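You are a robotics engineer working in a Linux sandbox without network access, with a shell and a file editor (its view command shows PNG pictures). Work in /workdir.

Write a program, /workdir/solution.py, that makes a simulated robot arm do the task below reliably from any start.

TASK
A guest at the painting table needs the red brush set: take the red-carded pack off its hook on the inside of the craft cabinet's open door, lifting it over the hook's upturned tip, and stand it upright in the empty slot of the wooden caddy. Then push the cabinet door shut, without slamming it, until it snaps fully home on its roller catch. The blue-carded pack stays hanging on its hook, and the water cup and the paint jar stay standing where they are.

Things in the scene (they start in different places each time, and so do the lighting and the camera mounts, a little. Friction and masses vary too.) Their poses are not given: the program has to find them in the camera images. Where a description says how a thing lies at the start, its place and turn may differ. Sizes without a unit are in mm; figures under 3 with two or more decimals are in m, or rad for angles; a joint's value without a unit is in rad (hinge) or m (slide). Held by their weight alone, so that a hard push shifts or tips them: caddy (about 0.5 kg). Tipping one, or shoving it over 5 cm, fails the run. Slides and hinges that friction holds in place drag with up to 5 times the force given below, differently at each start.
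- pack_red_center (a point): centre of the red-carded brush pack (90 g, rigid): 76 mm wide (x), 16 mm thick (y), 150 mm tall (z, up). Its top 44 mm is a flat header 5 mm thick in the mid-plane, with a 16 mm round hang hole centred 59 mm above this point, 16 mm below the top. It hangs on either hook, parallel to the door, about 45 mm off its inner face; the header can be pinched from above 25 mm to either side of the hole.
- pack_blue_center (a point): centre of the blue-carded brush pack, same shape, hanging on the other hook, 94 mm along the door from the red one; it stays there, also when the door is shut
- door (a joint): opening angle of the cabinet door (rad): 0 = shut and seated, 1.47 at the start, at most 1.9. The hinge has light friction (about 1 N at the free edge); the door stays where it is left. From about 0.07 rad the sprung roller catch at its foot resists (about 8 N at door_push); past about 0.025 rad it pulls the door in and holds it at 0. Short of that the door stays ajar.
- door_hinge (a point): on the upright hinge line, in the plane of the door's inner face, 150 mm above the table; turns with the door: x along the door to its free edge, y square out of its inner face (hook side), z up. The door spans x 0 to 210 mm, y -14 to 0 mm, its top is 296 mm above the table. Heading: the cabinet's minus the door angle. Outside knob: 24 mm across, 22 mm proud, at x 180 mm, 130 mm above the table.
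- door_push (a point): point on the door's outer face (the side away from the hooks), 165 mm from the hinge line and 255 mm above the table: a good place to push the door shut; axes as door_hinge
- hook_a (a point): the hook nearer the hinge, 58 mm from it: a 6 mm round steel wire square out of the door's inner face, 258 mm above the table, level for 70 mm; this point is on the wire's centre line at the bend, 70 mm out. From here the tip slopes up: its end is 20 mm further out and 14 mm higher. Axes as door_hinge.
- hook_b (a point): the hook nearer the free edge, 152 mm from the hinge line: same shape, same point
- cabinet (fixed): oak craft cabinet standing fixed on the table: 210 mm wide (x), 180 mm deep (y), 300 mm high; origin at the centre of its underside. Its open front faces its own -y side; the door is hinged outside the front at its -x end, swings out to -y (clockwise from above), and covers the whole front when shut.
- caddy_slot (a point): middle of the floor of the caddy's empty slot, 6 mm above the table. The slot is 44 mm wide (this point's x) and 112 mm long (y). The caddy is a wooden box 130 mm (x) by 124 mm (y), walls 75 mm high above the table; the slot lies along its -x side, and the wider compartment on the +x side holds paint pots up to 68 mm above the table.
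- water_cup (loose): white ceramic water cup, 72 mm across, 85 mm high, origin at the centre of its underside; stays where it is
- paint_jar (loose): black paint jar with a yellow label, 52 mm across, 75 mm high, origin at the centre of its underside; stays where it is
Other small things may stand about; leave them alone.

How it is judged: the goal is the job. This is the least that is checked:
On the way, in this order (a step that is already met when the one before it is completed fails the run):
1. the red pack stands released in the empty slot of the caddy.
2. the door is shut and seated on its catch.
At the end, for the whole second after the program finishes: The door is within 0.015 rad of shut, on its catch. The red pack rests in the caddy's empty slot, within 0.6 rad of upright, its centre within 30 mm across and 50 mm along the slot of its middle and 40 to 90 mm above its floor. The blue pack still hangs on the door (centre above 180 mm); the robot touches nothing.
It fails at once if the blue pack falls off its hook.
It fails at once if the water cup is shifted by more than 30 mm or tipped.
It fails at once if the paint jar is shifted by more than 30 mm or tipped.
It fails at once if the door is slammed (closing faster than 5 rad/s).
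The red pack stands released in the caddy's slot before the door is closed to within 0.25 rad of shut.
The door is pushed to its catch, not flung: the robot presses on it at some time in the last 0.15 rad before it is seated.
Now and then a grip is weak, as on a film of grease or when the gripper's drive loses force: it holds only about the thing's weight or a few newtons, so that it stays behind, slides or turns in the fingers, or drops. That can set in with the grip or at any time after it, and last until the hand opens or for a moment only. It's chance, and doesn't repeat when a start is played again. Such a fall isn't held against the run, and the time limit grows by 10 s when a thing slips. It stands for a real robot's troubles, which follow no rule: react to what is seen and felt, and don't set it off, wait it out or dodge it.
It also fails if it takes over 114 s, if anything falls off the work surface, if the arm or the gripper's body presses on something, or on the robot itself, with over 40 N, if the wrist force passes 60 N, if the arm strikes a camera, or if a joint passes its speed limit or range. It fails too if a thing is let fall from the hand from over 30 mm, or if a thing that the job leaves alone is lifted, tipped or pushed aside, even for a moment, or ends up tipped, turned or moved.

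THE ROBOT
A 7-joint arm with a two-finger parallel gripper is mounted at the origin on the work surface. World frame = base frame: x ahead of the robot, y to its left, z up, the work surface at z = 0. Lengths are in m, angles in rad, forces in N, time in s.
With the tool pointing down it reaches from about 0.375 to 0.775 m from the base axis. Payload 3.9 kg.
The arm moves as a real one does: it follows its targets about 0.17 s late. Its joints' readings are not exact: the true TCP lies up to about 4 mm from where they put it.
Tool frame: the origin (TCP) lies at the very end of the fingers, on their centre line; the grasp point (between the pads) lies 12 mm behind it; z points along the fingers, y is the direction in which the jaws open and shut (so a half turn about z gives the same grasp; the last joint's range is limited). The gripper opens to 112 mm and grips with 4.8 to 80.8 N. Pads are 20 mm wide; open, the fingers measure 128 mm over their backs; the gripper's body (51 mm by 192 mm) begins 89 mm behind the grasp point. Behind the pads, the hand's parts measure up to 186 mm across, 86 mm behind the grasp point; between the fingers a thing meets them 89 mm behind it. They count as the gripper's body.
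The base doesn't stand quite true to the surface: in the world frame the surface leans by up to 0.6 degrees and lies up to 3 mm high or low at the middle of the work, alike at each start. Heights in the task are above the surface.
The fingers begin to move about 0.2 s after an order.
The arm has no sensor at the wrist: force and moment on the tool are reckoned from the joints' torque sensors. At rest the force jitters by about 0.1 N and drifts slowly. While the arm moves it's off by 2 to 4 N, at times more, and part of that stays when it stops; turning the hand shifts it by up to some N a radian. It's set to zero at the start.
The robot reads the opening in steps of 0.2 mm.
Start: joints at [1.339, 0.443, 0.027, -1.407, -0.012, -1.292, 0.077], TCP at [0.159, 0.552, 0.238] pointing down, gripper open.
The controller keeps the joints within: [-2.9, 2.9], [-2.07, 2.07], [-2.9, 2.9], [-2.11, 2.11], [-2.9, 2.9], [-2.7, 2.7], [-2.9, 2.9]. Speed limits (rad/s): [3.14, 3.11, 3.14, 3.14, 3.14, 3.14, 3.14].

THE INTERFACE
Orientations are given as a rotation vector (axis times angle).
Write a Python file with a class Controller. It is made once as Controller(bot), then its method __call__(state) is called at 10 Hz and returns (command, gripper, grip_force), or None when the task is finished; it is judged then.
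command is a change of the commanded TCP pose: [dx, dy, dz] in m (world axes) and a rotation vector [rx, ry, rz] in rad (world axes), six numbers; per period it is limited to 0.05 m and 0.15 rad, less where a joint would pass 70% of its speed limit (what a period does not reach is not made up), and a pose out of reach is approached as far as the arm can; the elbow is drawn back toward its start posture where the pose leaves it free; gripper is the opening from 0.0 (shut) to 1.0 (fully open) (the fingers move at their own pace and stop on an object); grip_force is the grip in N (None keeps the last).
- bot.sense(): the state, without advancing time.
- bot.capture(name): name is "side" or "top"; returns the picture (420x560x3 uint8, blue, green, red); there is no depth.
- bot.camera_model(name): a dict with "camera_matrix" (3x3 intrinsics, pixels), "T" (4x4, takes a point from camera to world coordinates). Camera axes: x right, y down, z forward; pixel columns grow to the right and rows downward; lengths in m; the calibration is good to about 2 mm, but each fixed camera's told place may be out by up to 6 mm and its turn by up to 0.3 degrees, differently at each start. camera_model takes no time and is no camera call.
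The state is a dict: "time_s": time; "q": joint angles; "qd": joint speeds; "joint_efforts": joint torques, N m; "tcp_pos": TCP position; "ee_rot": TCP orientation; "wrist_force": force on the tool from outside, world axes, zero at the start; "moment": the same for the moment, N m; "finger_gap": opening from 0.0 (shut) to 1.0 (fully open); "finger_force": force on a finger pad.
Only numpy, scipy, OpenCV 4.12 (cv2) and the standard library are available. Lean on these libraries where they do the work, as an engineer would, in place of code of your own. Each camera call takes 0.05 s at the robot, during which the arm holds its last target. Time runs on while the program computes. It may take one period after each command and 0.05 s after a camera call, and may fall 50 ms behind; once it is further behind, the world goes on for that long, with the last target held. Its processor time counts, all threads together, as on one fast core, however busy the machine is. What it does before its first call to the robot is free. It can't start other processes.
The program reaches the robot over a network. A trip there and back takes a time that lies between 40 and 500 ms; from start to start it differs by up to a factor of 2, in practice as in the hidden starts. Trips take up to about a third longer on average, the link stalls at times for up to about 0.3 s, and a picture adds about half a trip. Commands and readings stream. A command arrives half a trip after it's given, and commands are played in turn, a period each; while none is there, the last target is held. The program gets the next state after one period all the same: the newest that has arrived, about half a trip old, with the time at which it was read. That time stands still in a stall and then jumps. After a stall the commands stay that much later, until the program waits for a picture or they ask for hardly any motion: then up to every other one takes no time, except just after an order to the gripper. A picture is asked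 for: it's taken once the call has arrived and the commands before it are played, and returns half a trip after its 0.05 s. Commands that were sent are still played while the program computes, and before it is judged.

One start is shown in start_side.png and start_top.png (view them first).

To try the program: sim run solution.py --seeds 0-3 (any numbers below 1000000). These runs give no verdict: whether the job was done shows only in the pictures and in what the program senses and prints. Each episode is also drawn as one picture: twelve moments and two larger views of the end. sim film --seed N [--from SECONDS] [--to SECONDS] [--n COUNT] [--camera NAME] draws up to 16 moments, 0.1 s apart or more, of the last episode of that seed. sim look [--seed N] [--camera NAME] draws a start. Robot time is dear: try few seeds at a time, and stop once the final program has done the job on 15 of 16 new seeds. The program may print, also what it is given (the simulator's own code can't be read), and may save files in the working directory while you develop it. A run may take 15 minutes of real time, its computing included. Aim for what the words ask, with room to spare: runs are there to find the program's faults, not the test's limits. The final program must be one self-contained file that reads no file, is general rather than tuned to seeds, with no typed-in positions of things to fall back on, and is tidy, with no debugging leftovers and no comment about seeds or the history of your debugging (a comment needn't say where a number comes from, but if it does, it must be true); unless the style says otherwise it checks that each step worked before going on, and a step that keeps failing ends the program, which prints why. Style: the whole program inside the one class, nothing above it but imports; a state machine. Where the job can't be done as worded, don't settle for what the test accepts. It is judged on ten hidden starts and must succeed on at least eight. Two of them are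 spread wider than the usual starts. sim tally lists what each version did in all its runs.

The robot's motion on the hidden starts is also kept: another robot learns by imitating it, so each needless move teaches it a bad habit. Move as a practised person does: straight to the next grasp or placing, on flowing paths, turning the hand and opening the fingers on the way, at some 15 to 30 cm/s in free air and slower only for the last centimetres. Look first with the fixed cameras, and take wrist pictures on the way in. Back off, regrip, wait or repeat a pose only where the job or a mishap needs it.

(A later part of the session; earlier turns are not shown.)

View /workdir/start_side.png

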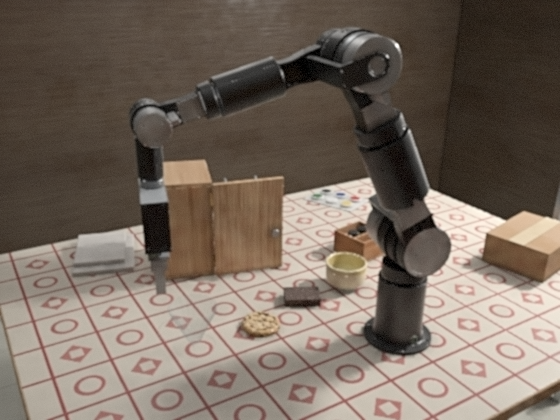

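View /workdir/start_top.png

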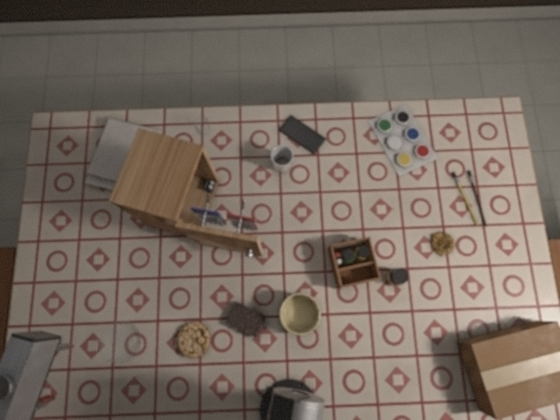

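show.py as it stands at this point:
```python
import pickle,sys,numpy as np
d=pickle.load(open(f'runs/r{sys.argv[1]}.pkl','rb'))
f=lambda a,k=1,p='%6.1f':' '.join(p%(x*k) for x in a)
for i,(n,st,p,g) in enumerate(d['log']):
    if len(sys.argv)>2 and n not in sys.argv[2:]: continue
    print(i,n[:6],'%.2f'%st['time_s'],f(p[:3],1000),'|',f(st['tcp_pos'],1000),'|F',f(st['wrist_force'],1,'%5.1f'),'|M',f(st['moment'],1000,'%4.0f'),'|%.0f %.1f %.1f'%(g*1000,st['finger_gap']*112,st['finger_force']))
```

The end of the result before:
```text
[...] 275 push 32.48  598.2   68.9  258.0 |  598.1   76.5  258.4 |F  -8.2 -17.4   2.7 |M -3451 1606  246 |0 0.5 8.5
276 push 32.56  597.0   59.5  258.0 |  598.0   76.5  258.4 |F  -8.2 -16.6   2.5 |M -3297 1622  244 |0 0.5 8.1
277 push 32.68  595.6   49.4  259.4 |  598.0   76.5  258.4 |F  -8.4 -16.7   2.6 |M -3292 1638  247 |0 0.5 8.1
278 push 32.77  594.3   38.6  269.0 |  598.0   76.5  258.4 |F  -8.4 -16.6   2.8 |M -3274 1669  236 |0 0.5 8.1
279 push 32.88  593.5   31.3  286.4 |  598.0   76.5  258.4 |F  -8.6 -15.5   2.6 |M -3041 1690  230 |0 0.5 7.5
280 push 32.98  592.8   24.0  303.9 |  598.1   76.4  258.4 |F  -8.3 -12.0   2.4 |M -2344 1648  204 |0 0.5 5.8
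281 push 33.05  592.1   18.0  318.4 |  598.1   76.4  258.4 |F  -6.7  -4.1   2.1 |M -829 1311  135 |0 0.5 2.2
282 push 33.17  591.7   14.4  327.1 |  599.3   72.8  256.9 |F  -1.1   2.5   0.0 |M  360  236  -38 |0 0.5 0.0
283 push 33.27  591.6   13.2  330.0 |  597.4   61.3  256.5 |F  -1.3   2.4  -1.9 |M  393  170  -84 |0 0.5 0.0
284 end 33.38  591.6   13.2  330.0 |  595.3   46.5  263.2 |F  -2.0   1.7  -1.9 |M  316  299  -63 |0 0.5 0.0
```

```bash
cd /workdir; python3 show.py 0 | sed -n 131,150p; cat > pics.py <<'E'
import pickle,sys,numpy as np,cv2
ims=[]
for s in sys.argv[1:]:
    d=pickle.load(open(f'runs/r{s}.pkl','rb'))
    for n,st,i,im,*_ in d['pics'][2:]:
        a=cv2.resize(im[70:350,170:490],None,fx=1.5,fy=1.5,interpolation=cv2.INTER_CUBIC); cv2.putText(a,f'{s} {st} {i}',(5,20),0,.7,(0,255,0),2); ims.append(a)
ims+=[ims[0]*0]*(-len(ims)%4)
cv2.imwrite('m.jpg',np.vstack([np.hstack(ims[i:i+4]) for i in range(0,len(ims),4)]))
E
python3 pics.py 0; python3 -c "
import cv2; cv2.imwrite('f.jpg',cv2.imread('pics/film_32_0.png'))"
```

View /workdir/m.jpg

View /workdir/f.jpg

```text
130 place 16.73  500.7 -310.8  122.8 |  500.9 -310.5  126.8 |F  -0.4   0.9  -0.6 |M  136  103  -17 |0 4.8 25.0
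131 place 16.84  500.7 -310.8  122.3 |  500.9 -310.5  126.4 |F  -0.2   0.8  -0.6 |M  131   78  -15 |0 4.8 25.0
132 place 16.96  500.7 -310.8  121.8 |  500.9 -310.8  126.2 |F  -0.7  -0.1   2.9 |M   94  133    9 |0 4.8 25.0
133 place 17.05  500.7 -310.8  121.8 |  501.0 -310.9  126.1 |F  -1.0   1.0   9.4 |M  400  266   -9 |0 4.8 25.0
134 place 17.13  500.7 -310.8  121.8 |  501.1 -311.0  126.1 |F  -1.4   1.5  13.8 |M  583  412   14 |0 4.8 25.0
135 place 17.23  500.7 -310.8  121.8 |  501.3 -311.2  126.1 |F  -2.1   2.1  18.6 |M  717  559   -9 |0 4.8 25.0
136 place 17.36  500.7 -310.8  121.8 |  501.5 -311.5  126.0 |F  -2.4   2.4  23.7 |M  784  693  -13 |0 5.0 25.1
137 place 17.45  500.7 -310.8  121.8 |  501.7 -311.7  126.0 |F  -2.9   2.2  27.4 |M  760  824    7 |0 5.0 25.1
138 place 17.55  500.7 -310.8  121.8 |  501.9 -311.9  126.0 |F  -3.2   2.3  30.6 |M  800  896    4 |0 5.0 25.1
139 place 17.66  500.7 -310.8  121.8 |  502.1 -312.2  125.9 |F  -3.7   2.3  32.2 |M  778  952   31 |34 5.0 25.1
140 place 17.73  500.7 -310.8  121.8 |  502.2 -312.2  125.9 |F  -3.8   2.8  33.7 |M  875  977    1 |34 5.0 25.1
141 place 17.85  500.7 -310.8  121.8 |  502.3 -312.3  125.9 |F  -3.9   3.2  35.8 |M  977 1007  -13 |34 5.0 25.1
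142 place 17.95  500.7 -310.8  121.8 |  502.3 -312.5  125.9 |F  -3.7   3.0  36.5 |M  905  952    1 |34 5.0 25.1
143 place 18.06  500.7 -310.8  121.8 |  502.5 -312.6  125.9 |F  -3.4   3.2  38.4 |M  968  936  -12 |34 5.0 25.1
144 place 18.16  500.7 -310.8  121.8 |  502.5 -312.7  125.8 |F  -3.4   3.4  39.9 |M 1001  929  -29 |34 5.0 25.1
145 place 18.23  500.7 -310.8  121.8 |  502.6 -312.7  125.8 |F  -3.5   3.2  40.8 |M  979  947  -18 |34 5.0 25.1
146 place 18.35  500.7 -310.8  121.8 |  501.2 -311.2  123.2 |F  -0.4  -0.5  -1.6 |M -147   12   46 |34 11.8 0.0
147 push 18.46  500.7 -310.8  127.3 |  500.8 -310.6  122.7 |F   0.5  -1.3   0.7 |M -196  -57   43 |34 24.6 0.0
148 push 18.52  500.7 -310.8  136.1 |  500.9 -310.6  122.7 |F   0.7  -1.3   1.0 |M -202  -77   39 |34 31.4 0.0
149 push 18.65  500.7 -310.8  153.4 |  501.0 -310.5  122.6 |F   0.4  -1.0   0.6 |M -151  -37   22 |34 33.8 0.0
```

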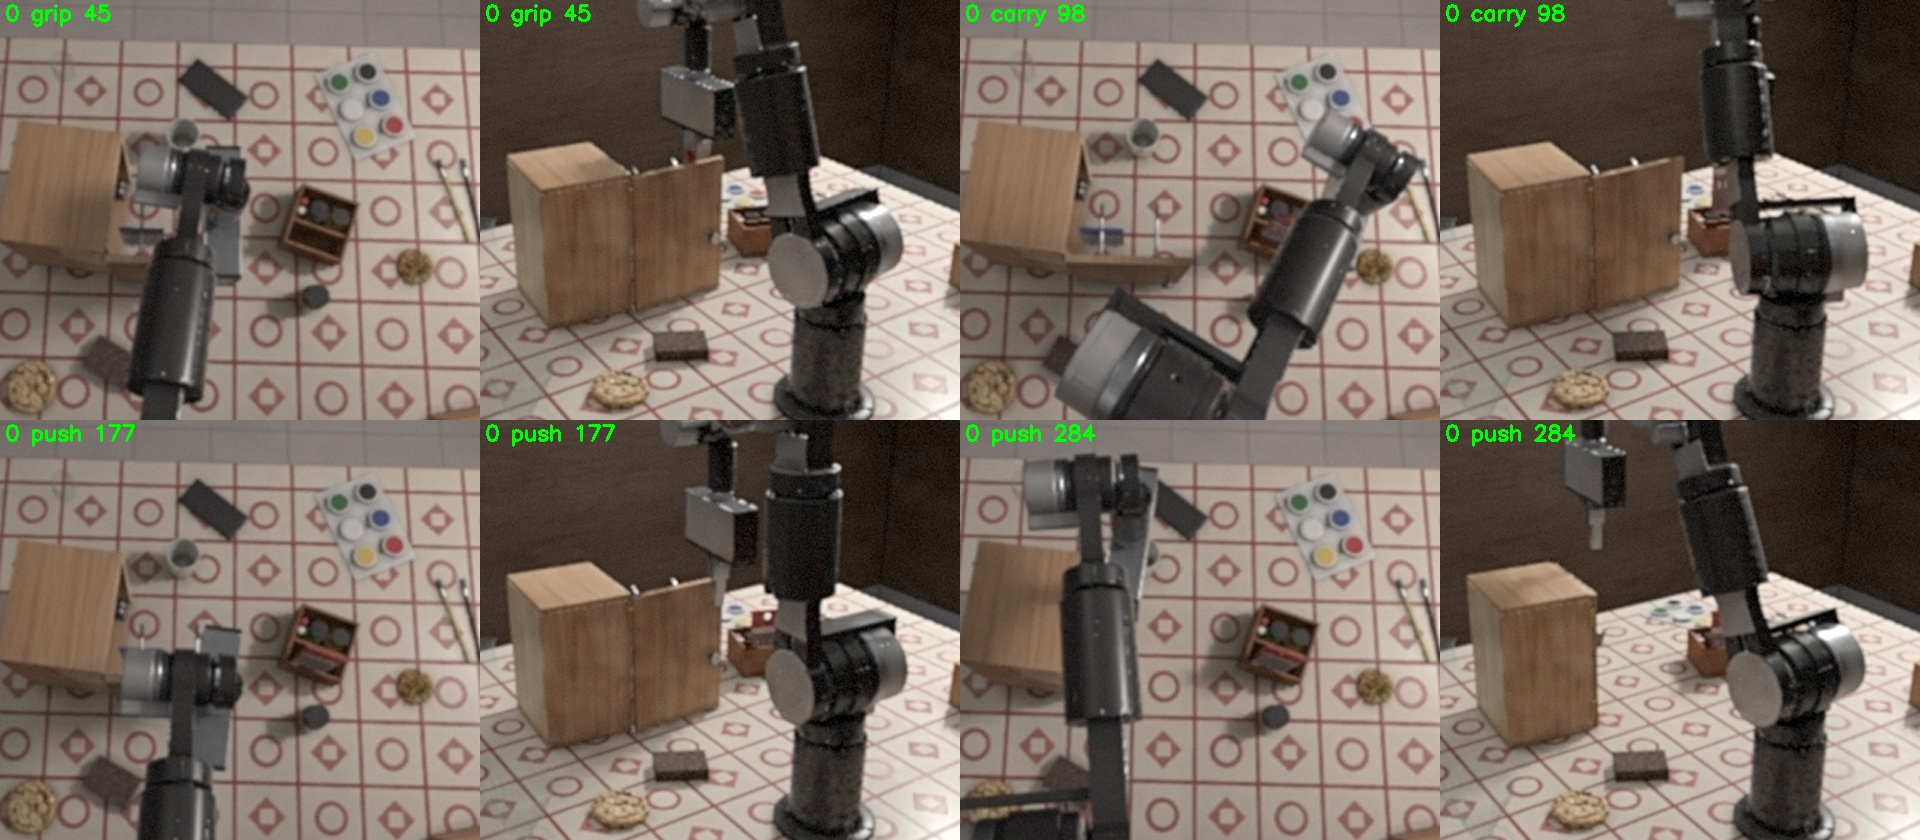

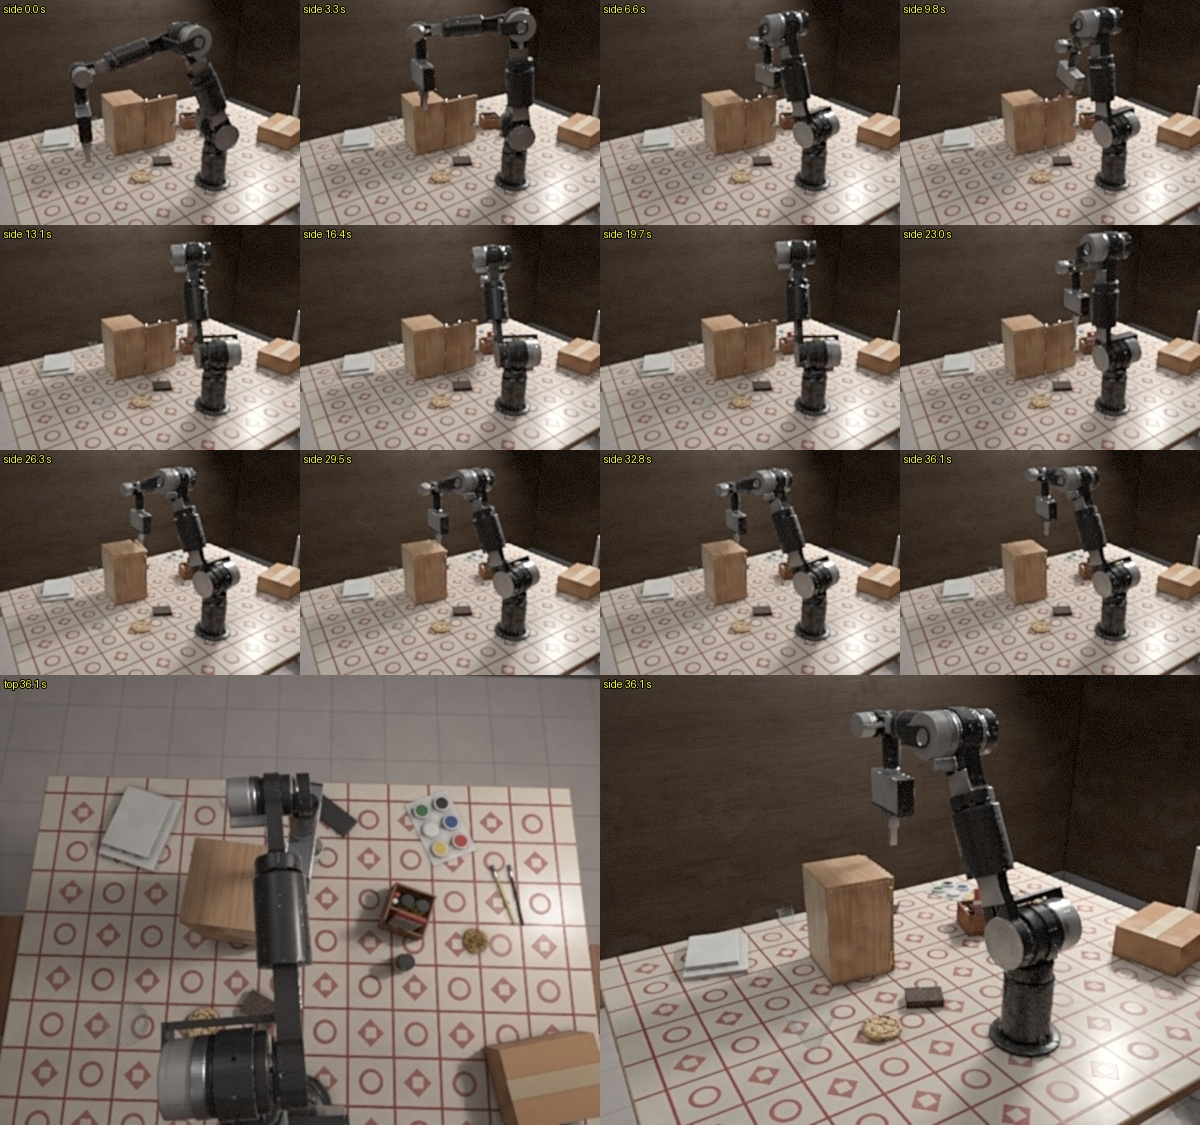

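```bash
cd /workdir; cat > t5.py <<'E'
import pickle,numpy as np,cv2,solution,sys
d=pickle.load(open('runs/r0.pkl','rb'))
c=object.__new__(solution.Controller); c.__dict__.update(d['attr'])
ims=[]
for n,st,i,im,*_ in d['pics'][4:]:
    u,v=np.int32(c.project(n,c.apply(c.caddy,(-.037,0,.12)))); ims.append(cv2.resize(im[v-40:v+40,u-40:u+40],None,fx=5,fy=5,interpolation=cv2.INTER_CUBIC))
top=np.vstack([np.hstack(ims[::2]),np.hstack(ims[1::2])])
E=np.array([l[1]['joint_efforts'] for l in d['log']])[:180]
pl=np.full((450,1200,3),255,np.uint8)
from scipy.spatial.transform import Rotation as R
M=np.array([l[1]['moment']+np.cross(R.from_rotvec(l[1]['ee_rot']).apply((0,0,L)),l[1]['wrist_force']) for L in [.17] for l in d['log']])[:180]
for k,col in enumerate(((0,0,255),(0,160,0),(255,0,0))):
    y=np.c_[M[:,:2],E[:,5]][:,k]; cv2.line(pl,(0,75+150*k),(1200,75+150*k),(0,0,0)); cv2.line(pl,(0,52+150*k),(1200,52+150*k),(180,180,180))
    cv2.polylines(pl,[np.int32(np.c_[np.arange(180)*6.5,75+150*k-y*1000])],False,col)
for i in(64,132): cv2.line(pl,(int(i*6.5),0),(int(i*6.5),450),(0,0,0))
cv2.imwrite('m.jpg',np.vstack([np.uint8(np.clip(top*1.4,0,255)),pl]))
print(np.round([l[1]['q'] for l in d['log']][::30],2))
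E
python3 t5.py; python3 -c "import mujoco"
```

View /workdir/m.jpg

```text
[[ 1.34  0.44  0.03 -1.41 -0.01 -1.29  0.08]
 [ 0.56  0.13 -0.36 -1.55  0.05 -1.47 -1.32]
 [ 0.09  0.3  -0.18 -1.63  0.06 -1.22 -1.68]
 [-0.11  0.42 -0.1  -1.39  0.05 -1.25 -1.68]
 [-0.46  0.58 -0.05 -1.5   0.03 -1.07 -1.75]
 [-0.49  0.58 -0.   -1.52  0.   -1.05 -1.73]
 [-0.06  0.04  0.03 -1.87  0.   -1.22 -1.5 ]
 [ 0.09  0.46  0.1  -1.32 -0.04 -1.36 -1.28]
 [ 0.13  0.48  0.07 -1.3  -0.03 -1.37 -1.27]
 [ 0.15  0.49  0.06 -1.28 -0.03 -1.38 -1.25]]
```

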